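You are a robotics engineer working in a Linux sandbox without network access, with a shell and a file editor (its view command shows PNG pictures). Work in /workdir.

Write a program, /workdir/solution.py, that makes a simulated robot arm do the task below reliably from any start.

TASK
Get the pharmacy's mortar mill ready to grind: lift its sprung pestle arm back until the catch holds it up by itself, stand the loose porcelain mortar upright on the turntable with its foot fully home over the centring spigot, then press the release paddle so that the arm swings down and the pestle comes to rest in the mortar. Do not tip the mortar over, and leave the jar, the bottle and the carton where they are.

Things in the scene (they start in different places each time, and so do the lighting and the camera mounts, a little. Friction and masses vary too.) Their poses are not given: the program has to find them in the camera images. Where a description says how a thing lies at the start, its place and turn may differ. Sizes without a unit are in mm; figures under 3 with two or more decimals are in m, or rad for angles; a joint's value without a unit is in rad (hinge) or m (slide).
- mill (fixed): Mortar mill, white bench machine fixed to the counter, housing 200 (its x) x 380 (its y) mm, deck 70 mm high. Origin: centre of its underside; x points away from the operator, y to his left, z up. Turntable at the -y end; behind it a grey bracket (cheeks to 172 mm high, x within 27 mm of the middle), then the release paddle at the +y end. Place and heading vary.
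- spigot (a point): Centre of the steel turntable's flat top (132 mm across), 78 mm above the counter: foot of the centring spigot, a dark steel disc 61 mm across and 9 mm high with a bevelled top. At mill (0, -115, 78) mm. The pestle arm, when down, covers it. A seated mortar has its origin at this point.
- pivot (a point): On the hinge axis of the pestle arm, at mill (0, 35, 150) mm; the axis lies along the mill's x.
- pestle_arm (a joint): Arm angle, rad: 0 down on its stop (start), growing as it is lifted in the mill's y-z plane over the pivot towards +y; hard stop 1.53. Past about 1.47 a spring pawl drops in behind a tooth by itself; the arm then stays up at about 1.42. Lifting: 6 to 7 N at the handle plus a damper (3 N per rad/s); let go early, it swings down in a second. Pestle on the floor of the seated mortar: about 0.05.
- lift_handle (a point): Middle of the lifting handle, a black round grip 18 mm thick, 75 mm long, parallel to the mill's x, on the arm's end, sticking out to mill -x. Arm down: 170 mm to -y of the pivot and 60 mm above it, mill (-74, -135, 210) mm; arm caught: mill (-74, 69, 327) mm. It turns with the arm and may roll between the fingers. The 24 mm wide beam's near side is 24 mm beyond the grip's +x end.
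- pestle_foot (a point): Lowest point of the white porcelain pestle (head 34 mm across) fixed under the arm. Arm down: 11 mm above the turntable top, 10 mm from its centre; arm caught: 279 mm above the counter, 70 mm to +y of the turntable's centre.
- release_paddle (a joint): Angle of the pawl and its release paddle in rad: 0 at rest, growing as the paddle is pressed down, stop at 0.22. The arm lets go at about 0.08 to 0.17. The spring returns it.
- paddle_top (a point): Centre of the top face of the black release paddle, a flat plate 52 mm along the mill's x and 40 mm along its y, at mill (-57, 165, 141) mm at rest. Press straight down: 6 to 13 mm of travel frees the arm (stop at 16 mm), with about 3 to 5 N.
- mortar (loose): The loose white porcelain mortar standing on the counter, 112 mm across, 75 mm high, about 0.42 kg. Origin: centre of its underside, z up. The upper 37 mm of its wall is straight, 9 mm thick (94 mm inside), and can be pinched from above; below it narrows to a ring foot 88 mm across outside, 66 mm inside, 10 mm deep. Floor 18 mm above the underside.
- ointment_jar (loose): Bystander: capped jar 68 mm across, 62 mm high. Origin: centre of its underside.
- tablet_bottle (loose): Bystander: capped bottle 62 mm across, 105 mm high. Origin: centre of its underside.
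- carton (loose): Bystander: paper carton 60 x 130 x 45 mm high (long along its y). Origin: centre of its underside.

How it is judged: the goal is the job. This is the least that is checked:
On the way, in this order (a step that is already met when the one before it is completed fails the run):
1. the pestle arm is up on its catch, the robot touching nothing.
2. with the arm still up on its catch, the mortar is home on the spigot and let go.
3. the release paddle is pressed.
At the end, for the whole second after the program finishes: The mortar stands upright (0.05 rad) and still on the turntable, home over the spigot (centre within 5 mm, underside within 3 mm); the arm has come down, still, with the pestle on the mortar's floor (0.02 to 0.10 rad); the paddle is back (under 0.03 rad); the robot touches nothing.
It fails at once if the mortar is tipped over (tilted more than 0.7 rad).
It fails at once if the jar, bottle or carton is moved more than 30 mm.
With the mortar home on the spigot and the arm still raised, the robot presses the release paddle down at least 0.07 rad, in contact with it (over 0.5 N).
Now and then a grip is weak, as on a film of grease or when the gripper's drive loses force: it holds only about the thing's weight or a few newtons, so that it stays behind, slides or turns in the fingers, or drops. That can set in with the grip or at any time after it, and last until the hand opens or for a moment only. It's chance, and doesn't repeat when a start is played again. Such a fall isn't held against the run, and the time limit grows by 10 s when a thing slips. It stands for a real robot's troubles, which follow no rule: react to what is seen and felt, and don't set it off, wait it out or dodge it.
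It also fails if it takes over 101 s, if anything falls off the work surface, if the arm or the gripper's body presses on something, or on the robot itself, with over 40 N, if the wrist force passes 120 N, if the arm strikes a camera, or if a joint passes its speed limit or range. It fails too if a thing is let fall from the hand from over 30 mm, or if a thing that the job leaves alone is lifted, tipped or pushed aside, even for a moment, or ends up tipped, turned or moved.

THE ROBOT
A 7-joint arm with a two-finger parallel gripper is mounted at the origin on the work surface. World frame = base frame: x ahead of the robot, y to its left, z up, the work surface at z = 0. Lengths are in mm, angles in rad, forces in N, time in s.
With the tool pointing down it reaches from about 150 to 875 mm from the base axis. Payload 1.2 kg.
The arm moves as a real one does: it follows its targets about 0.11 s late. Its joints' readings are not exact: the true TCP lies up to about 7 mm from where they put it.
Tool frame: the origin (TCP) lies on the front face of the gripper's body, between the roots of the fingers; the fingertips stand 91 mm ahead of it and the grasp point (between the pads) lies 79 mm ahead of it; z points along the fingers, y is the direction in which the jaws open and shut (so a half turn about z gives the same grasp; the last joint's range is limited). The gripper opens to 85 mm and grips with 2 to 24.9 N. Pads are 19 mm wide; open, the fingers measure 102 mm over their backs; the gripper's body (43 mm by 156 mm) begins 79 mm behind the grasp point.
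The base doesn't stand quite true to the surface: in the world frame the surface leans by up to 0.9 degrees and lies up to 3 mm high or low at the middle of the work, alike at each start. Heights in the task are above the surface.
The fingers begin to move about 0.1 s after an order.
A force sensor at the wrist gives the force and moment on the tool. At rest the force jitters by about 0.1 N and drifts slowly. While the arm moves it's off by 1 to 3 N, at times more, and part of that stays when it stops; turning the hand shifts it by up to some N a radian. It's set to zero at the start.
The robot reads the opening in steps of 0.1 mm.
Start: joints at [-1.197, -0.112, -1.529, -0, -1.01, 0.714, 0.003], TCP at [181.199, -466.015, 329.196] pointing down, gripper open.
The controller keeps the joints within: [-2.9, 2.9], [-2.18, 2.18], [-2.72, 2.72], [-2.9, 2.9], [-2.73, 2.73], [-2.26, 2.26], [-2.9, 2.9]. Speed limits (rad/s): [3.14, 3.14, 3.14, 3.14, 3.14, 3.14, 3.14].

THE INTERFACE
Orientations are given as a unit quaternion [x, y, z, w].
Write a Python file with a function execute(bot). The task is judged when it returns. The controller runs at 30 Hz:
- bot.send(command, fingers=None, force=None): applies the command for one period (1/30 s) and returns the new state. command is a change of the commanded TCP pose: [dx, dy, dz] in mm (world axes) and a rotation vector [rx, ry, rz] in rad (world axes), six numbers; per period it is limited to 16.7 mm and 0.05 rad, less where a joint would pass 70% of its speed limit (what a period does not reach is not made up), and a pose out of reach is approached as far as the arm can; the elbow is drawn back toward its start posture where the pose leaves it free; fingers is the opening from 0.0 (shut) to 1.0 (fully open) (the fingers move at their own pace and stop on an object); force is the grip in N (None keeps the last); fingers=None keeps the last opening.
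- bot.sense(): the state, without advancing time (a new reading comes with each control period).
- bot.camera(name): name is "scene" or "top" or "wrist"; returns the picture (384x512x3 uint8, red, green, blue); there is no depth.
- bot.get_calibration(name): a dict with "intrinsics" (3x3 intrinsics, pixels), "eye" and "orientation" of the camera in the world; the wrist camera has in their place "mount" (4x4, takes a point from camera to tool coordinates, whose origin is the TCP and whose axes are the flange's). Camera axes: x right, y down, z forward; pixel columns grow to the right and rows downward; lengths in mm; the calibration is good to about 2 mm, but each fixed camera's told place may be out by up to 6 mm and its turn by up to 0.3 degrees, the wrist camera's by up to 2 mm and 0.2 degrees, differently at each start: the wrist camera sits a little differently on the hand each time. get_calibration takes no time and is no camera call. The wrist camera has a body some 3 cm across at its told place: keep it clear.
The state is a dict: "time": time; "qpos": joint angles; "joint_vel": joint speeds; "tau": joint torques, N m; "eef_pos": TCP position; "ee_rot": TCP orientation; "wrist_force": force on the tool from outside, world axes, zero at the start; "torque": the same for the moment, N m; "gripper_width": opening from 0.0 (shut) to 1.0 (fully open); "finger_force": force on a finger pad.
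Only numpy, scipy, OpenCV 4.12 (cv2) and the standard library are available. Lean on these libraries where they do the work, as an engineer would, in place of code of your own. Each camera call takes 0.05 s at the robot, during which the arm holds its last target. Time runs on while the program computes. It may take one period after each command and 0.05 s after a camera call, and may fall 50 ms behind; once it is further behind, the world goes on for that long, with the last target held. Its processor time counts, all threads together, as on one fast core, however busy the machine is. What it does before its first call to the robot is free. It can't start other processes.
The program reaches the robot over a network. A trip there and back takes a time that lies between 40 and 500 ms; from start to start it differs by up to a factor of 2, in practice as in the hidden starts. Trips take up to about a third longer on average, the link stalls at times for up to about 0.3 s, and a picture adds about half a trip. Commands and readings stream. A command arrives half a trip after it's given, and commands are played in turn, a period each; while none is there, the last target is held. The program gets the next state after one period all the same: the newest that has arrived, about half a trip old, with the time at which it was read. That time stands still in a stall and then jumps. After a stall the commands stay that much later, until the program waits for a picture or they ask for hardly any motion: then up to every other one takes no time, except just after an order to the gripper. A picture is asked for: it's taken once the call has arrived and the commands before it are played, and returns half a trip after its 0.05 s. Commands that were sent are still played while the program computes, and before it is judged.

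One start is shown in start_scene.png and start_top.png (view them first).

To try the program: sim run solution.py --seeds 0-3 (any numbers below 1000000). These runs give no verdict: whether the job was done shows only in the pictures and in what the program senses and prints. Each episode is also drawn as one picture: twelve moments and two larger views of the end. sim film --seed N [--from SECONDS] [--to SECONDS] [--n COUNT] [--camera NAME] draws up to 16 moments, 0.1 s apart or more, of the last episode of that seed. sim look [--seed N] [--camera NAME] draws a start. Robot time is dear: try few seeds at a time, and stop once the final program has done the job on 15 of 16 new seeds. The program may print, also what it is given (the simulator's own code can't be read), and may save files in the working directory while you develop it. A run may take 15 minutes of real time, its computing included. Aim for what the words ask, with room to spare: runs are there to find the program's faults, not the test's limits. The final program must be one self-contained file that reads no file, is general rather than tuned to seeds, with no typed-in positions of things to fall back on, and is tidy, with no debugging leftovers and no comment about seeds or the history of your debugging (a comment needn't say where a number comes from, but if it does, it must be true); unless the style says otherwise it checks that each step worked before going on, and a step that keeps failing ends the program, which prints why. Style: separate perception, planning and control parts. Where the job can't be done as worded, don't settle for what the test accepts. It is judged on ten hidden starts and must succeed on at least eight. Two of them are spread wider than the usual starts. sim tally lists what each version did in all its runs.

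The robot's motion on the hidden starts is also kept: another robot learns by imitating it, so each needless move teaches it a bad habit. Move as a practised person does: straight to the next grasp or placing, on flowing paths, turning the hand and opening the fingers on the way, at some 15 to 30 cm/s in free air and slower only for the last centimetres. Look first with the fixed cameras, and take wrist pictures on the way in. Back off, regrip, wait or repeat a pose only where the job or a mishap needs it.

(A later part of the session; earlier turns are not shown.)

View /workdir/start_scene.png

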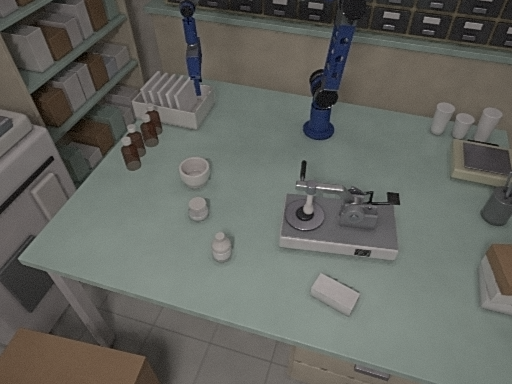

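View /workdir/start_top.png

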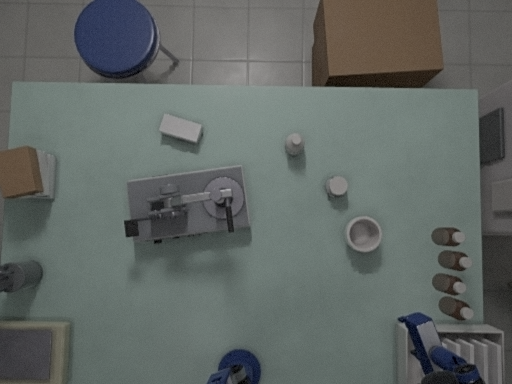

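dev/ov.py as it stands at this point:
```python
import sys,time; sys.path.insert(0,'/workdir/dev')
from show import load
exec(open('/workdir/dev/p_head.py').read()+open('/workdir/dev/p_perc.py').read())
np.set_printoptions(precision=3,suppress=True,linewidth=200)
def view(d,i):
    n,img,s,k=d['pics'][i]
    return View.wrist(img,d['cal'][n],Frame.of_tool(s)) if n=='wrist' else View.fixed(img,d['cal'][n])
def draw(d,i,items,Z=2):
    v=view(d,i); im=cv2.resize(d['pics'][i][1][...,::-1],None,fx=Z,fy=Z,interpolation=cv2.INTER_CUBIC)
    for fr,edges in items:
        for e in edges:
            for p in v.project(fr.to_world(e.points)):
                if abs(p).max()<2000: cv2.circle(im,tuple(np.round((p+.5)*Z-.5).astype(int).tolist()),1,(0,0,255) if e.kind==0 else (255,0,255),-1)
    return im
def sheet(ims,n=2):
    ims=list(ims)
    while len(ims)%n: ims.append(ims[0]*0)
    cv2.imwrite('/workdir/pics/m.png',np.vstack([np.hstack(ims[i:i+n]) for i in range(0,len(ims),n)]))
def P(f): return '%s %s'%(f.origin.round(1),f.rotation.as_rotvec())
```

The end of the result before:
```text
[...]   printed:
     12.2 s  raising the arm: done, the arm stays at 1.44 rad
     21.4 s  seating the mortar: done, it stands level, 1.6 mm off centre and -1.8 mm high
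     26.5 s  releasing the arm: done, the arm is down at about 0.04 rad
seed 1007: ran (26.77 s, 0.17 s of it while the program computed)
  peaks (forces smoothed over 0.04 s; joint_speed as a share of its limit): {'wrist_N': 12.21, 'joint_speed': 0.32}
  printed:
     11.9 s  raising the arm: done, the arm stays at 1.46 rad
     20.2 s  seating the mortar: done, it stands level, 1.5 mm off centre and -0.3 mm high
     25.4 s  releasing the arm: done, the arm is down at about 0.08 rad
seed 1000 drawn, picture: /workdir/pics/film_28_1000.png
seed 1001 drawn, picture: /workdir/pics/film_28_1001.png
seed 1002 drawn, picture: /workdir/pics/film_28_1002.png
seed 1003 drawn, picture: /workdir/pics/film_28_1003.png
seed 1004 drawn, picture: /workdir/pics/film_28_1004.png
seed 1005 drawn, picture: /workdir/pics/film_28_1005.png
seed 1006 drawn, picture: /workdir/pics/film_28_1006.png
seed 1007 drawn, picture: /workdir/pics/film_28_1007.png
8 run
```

```bash
cd /workdir; sim run solution.py --seeds 1008-1015 | grep -v drawn; python3 - <<'E'
import cv2,glob,numpy as np,subprocess,shutil
rows=[]
for s in range(1000,1016):
    f=sorted(glob.glob(f'pics/film_*_{s}.png'))[-1]; end=cv2.resize(cv2.imread(f)[675:,600:],(512,384),interpolation=cv2.INTER_AREA)
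    p=subprocess.run(['sim','look','--seed',str(s),'--camera','top'],capture_output=True,text=True).stdout.split()[-1]; st=cv2.imread(p)
    # start in the red channel, end in green+blue: anything unmoved stays grey
    a,b=[cv2.cvtColor(x,cv2.COLOR_BGR2GRAY) for x in (st,end)]
    rows.append(cv2.resize(np.hstack([end[90:310,110:420],np.dstack([b,b,a])[90:310,110:420]]),None,fx=1.5,fy=1.5))
for h in (0,1): cv2.imwrite(f'pics/end{h}.png',np.vstack([np.hstack(rows[8*h+i:8*h+i+2]) for i in range(0,8,2)]))
E
```

View /workdir/pics/end0.png

View /workdir/pics/end1.png

```text
seed 1008: ran (28.49 s, 0.18 s of it while the program computed)
  peaks (forces smoothed over 0.04 s; joint_speed as a share of its limit): {'wrist_N': 11.6, 'joint_speed': 0.32}
  printed:
     12.6 s  raising the arm: done, the arm stays at 1.46 rad
     21.9 s  seating the mortar: done, it stands level, 2.9 mm off centre and 1.3 mm high
     27.1 s  releasing the arm: done, the arm is down at about 0.10 rad
seed 1009: ran (33.39 s, 0.25 s of it while the program computed)
  peaks (forces smoothed over 0.04 s; joint_speed as a share of its limit): {'wrist_N': 19.47, 'joint_speed': 0.33}
  printed:
     11.7 s  raising the arm: done, the arm stays at 1.46 rad
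     19.6 s  seating the mortar: the mortar is not home
     26.8 s  seating the mortar: done, it stands level, 1.2 mm off centre and 4.0 mm high
     32.0 s  releasing the arm: done, the arm is down at about 0.10 rad
seed 1010: ran (27.01 s, 0.17 s of it while the program computed)
  peaks (forces smoothed over 0.04 s; joint_speed as a share of its limit): {'wrist_N': 11.68, 'joint_speed': 0.4}
  printed:
     11.8 s  raising the arm: done, the arm stays at 1.46 rad
     20.5 s  seating the mortar: done, it stands level, 1.7 mm off centre and -0.3 mm high
     25.7 s  releasing the arm: done, the arm is down at about 0.08 rad
seed 1011: ran (28.58 s, 0.18 s of it while the program computed)
  peaks (forces smoothed over 0.04 s; joint_speed as a share of its limit): {'wrist_N': 24.83, 'joint_speed': 0.32}
  printed:
     12.9 s  raising the arm: done, the arm stays at 1.46 rad
     22.0 s  seating the mortar: done, it stands level, 0.6 mm off centre and 1.1 mm high
     27.2 s  releasing the arm: done, the arm is down at about 0.10 rad
seed 1012: ran (27.79 s, 0.17 s of it while the program computed)
  peaks (forces smoothed over 0.04 s; joint_speed as a share of its limit): {'wrist_N': 11.53, 'joint_speed': 0.31}
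  printed:
     12.2 s  raising the arm: done, the arm stays at 1.46 rad
     21.2 s  seating the mortar: done, it stands level, 1.5 mm off centre and 0.5 mm high
     26.4 s  releasing the arm: done, the arm is down at about 0.08 rad
seed 1013: ran (26.45 s, 0.17 s of it while the program computed)
  peaks (forces smoothed over 0.04 s; joint_speed as a share of its limit): {'wrist_N': 13.27, 'joint_speed': 0.31}
  printed:
     11.7 s  raising the arm: done, the arm stays at 1.46 rad
     20.0 s  seating the mortar: done, it stands level, 1.2 mm off centre and -1.0 mm high
     25.1 s  releasing the arm: done, the arm is down at about 0.08 rad
seed 1014: ran (27.29 s, 0.23 s of it while the program computed)
  peaks (forces smoothed over 0.04 s; joint_speed as a share of its limit): {'wrist_N': 11.83, 'joint_speed': 0.31}
  printed:
     12.1 s  raising the arm: done, the arm stays at 1.46 rad
     20.8 s  seating the mortar: done, it stands level, 0.6 mm off centre and 0.9 mm high
     25.9 s  releasing the arm: done, the arm is down at about 0.08 rad
seed 1015: ran (26.42 s, 0.18 s of it while the program computed)
  peaks (forces smoothed over 0.04 s; joint_speed as a share of its limit): {'wrist_N': 13.75, 'joint_speed': 0.31}
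  printed:
     11.8 s  raising the arm: done, the arm stays at 1.46 rad
     19.9 s  seating the mortar: done, it stands level, 1.5 mm off centre and 0.2 mm high
     25.1 s  releasing the arm: done, the arm is down at about 0.08 rad
8 run
```

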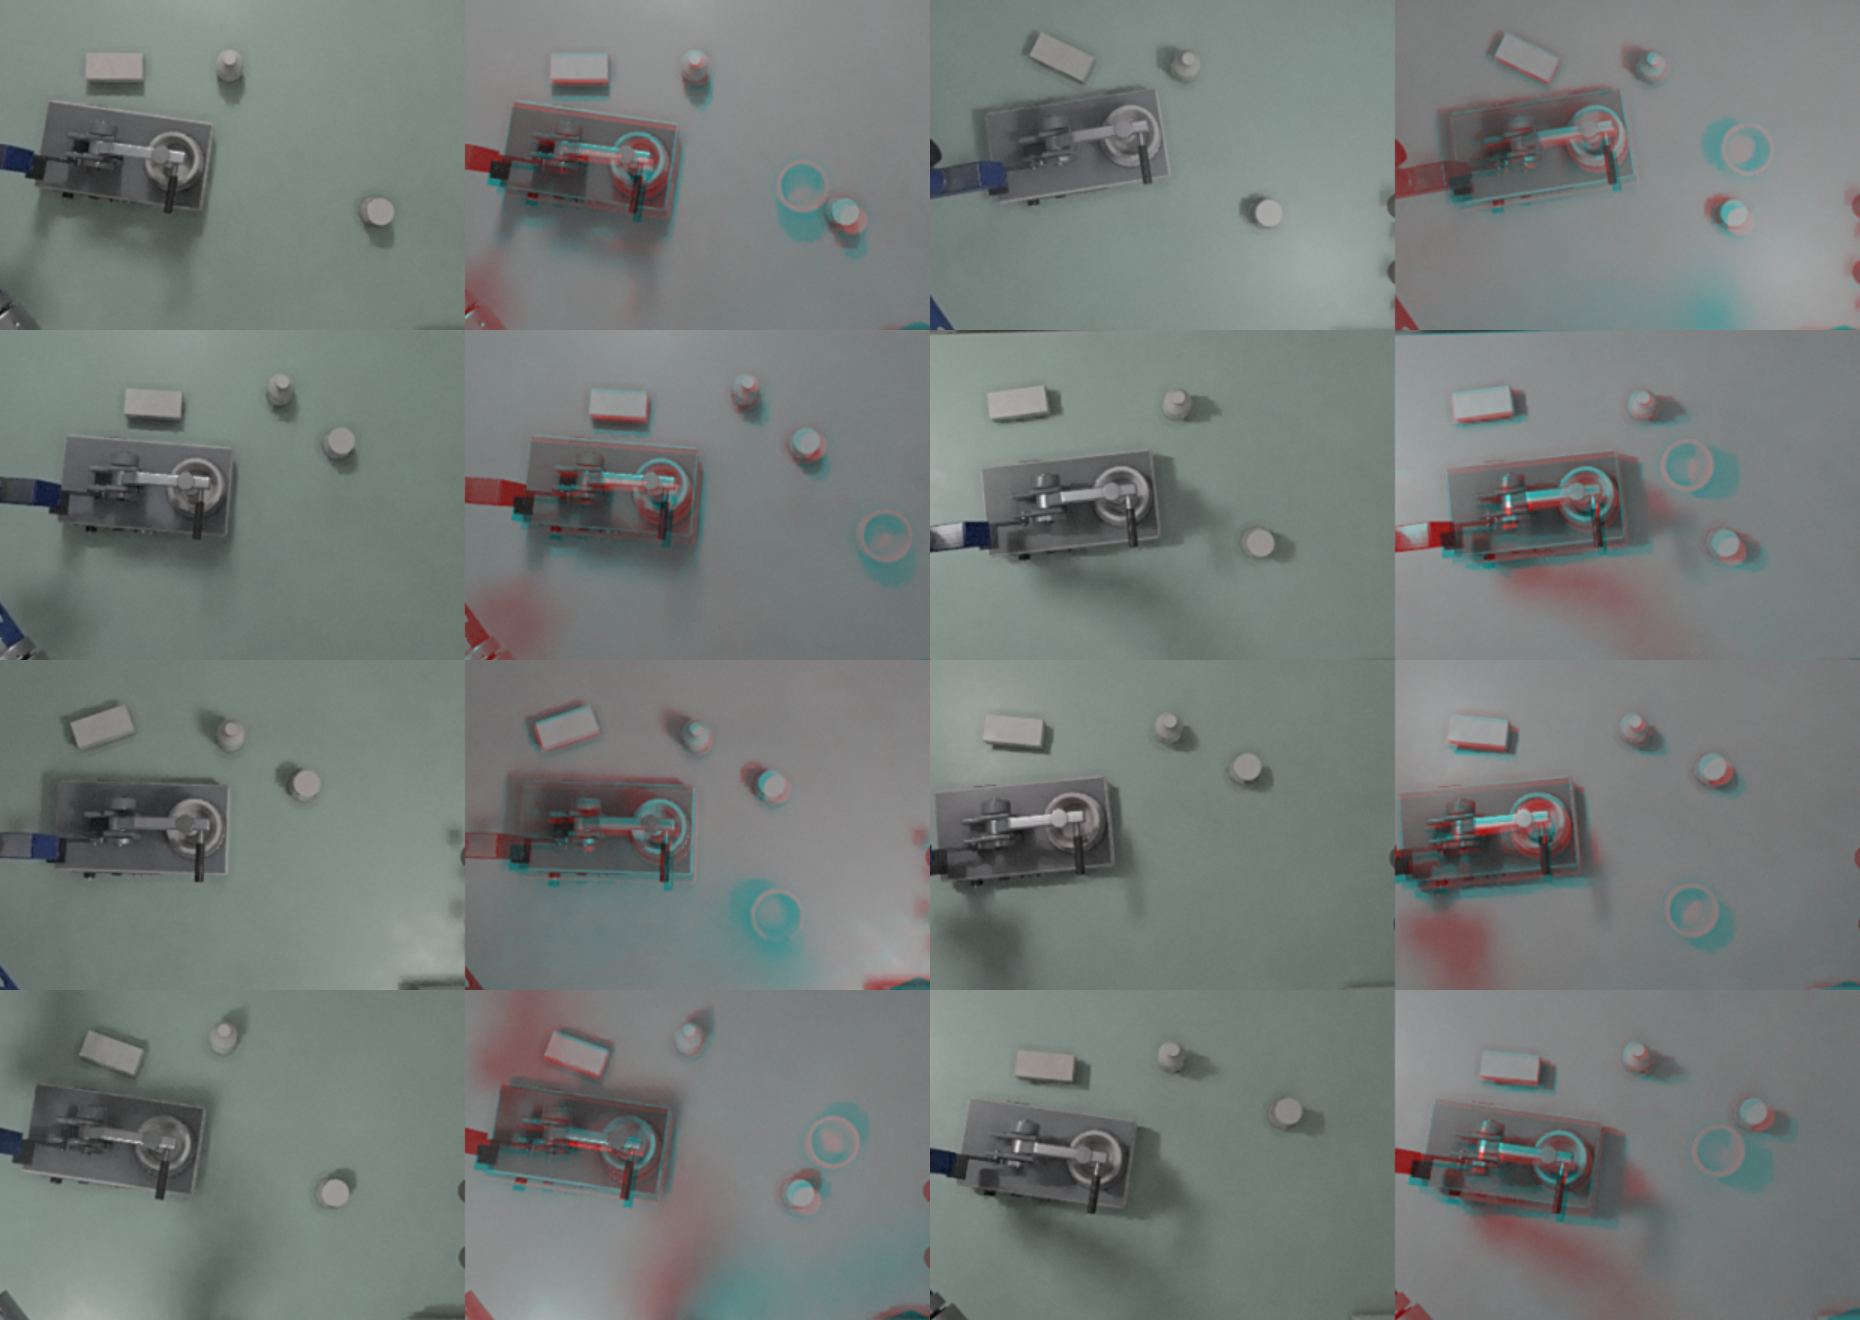

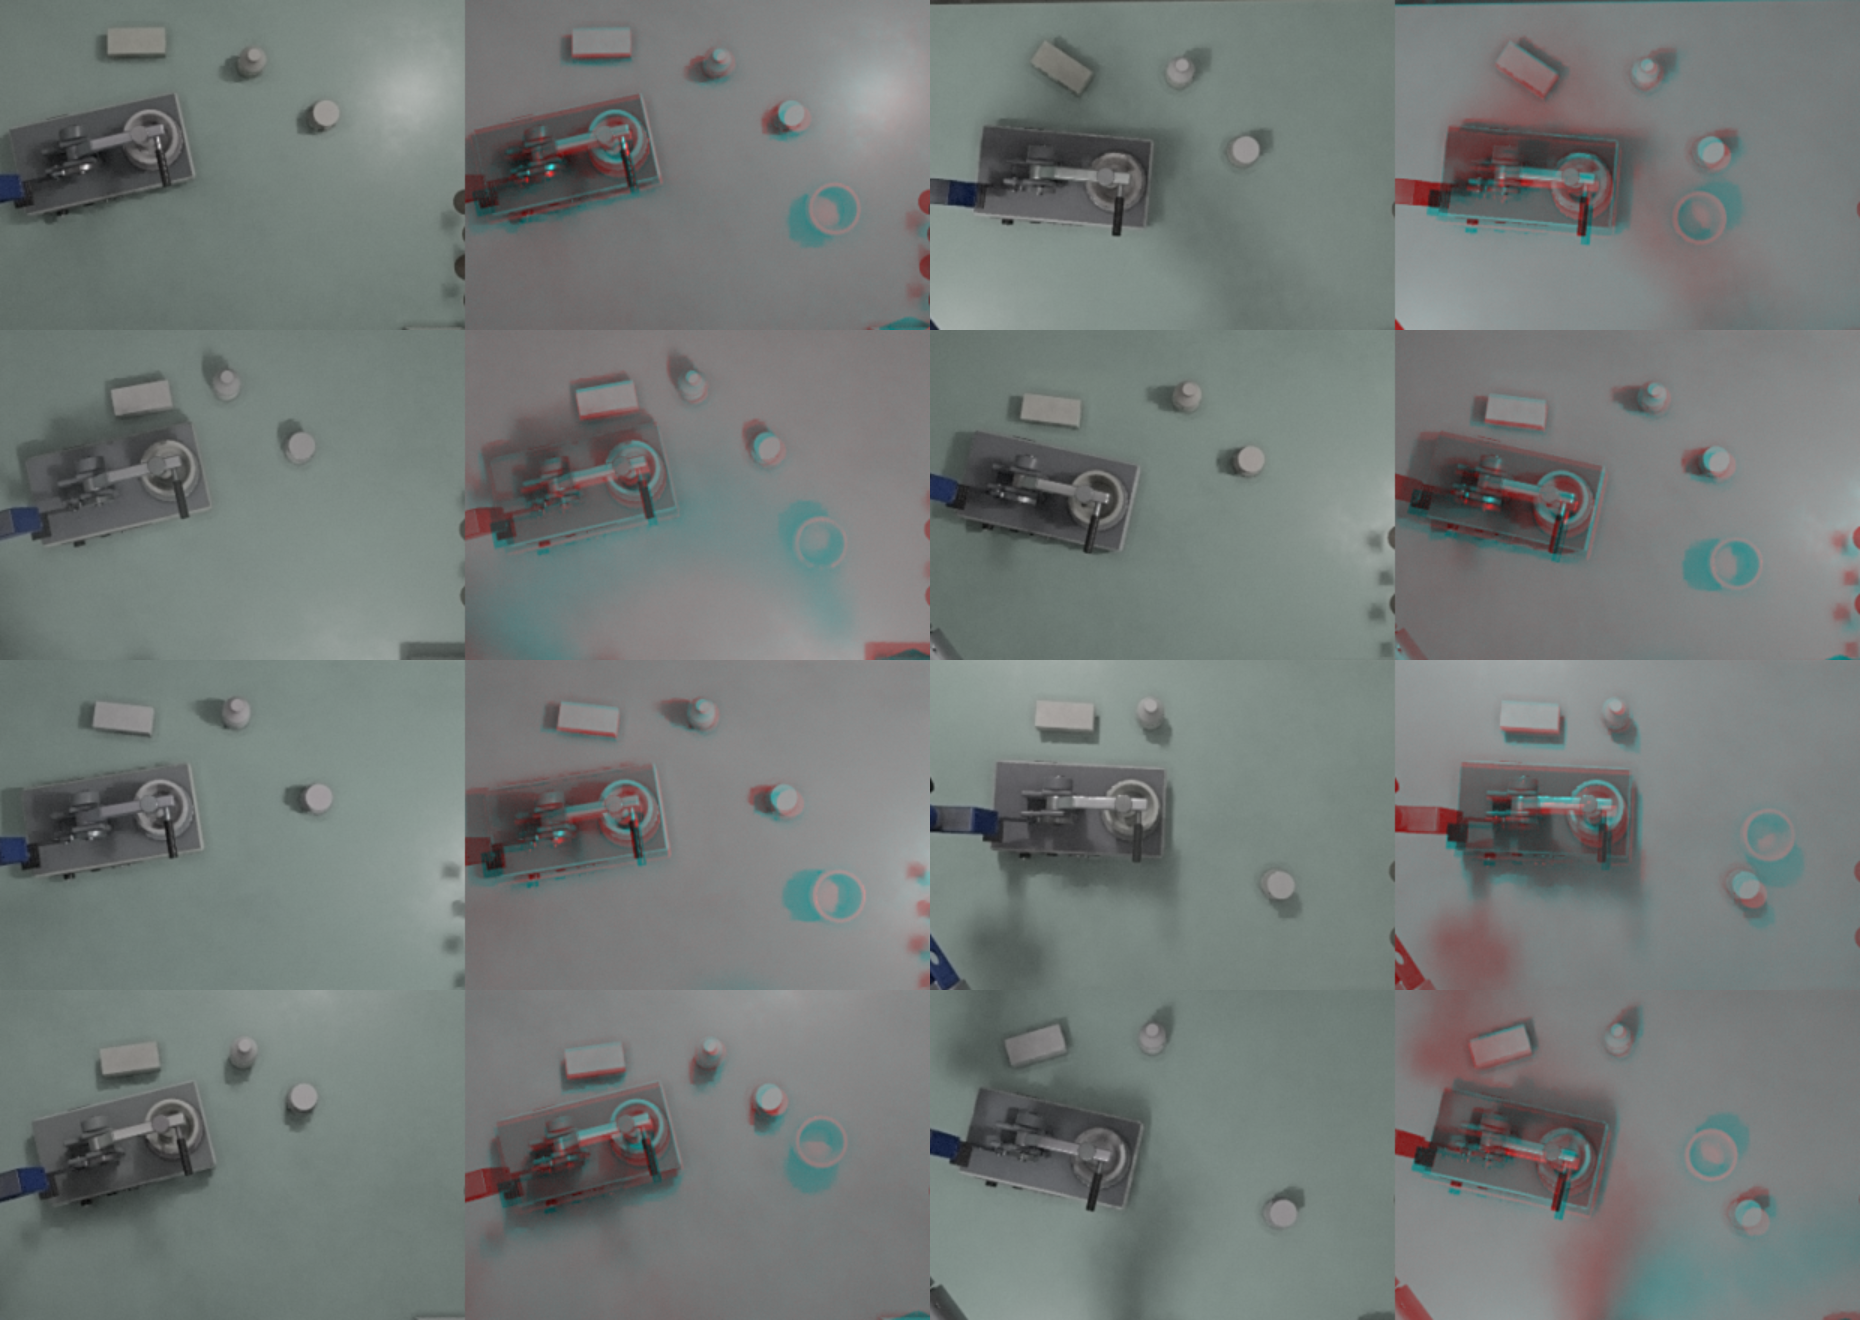

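```bash
cd /workdir; sim film --seed 1009 --from 16.5 --to 27 --n 16 --camera wrist; sim run dev/t.py --seeds 1009 | grep -v drawn;  sim run dev/t.py --seeds 1011 | grep -v drawn; cd dev; cat > o10.py <<'E'
from ov import *
d=load(18); m0=find_mill(view(d,0)); f=measure_mill(view(d,1),m0); m1=f.frame; print(P(m0),P(m1),f.support); ims=[draw(d,1,[(m1,handle_edges(m1.to_local(view(d,1).camera.origin))+turntable_edges()+deck_edges(m1.to_local(view(d,1).camera.origin)))])]
print(P(measure_mortar(view(d,3),find_mortar(view(d,0)),(22,22,10)).frame))
for i,p in enumerate(d['pics']):
    if p[0]=='wrist' and i>3:
        v=view(d,i); z=p[2]['eef_pos'][2]; f=measure_mortar(v,Frame(m1.to_world(SPIGOT+(29 if z<250 else 0)*UP),m1.rotation),(12,12,10)); v.hide_mortar(f.frame); g=measure_turntable(v,m1)
        print(i,round(z),P(f.frame),round(f.support,2),P(g.frame),round(g.support,2),(g.frame.to_local(f.frame.origin)-SPIGOT).round(1))
        if i<6 or i==len(d['pics'])-2: ims.append(draw(d,i,[(f.frame,rim_edges()),(g.frame,turntable_edges()[:1]+deck_edges(m1.to_local(v.camera.origin)))]))
sheet(ims[:4])
d=load(19); F=np.array([s['wrist_force'] for s in d['log']]); i=np.linalg.norm(F,axis=1).argmax(); print(d['log'][i]['time'],F[i])
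E
python3 o10.py
```

View /workdir/pics/m.png

```text
picture: /workdir/pics/part_5_1009.png
seed 1009: ran (33.32 s, 0.23 s of it while the program computed)
  peaks (forces smoothed over 0.04 s; joint_speed as a share of its limit): {'wrist_N': 19.48, 'joint_speed': 0.33}
  printed:
     11.7 s  raising the arm: done, the arm stays at 1.46 rad
     19.5 s  seating the mortar: the mortar is not home
     26.8 s  seating the mortar: done, it stands level, 1.0 mm off centre and 4.0 mm high
     32.0 s  releasing the arm: done, the arm is down at about 0.10 rad
    saved 018_4646
1 run
seed 1011: ran (28.58 s, 0.19 s of it while the program computed)
  peaks (forces smoothed over 0.04 s; joint_speed as a share of its limit): {'wrist_N': 23.61, 'joint_speed': 0.32}
  printed:
     12.9 s  raising the arm: done, the arm stays at 1.46 rad
     22.0 s  seating the mortar: done, it stands level, 1.1 mm off centre and 0.9 mm high
     27.2 s  releasing the arm: done, the arm is down at about 0.10 rad
    saved 019_2678
1 run
[528.6 107.1   0. ] [ 0.    -0.    -0.103] [537.2 111.8  -6.6] [ 0.001 -0.001 -0.105] 0.7133105802047781
[ 457.1 -248.4    0.6] [-0. -0.  0.]
4 237 [525.5  -1.8  99.8] [-0.    -0.001 -0.105] 0.86 [537.6 112.1  -5.2] [ 0.001 -0.001 -0.115] 0.91 [ 1.1  0.5 27.1]
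5 270 [524.8  -2.4  77.9] [ 0.001 -0.001 -0.105] 0.86 [537.3 112.5  -5.9] [ 0.001 -0.001 -0.115] 1.0 [ 0.8 -0.6  5.9]
6 270 [525.1  -2.5  78.1] [ 0.001 -0.001 -0.105] 0.86 [537.7 112.4  -5.9] [ 0.001 -0.001 -0.116] 0.95 [ 0.8 -0.6  6. ]
7 289 [525.   -2.3  77.7] [ 0.001 -0.001 -0.105] 0.89 [537.7 112.6  -6.1] [ 0.001 -0.001 -0.116] 0.97 [ 0.7 -0.6  5.9]
8 240 [523.5  -0.6 102.5] [-0.    -0.    -0.105] 0.85 [534.5 112.8  -5.4] [ 0.001 -0.001 -0.112] 0.97 [ 1.9  1.1 29.9]
9 271 [522.3  -1.8  77.7] [ 0.001 -0.001 -0.105] 0.85 [537.3 112.5  -5.8] [ 0.001 -0.001 -0.114] 0.98 [-1.8 -0.2  5.6]
7.975 [ -3.403 -20.106  13.349]
```

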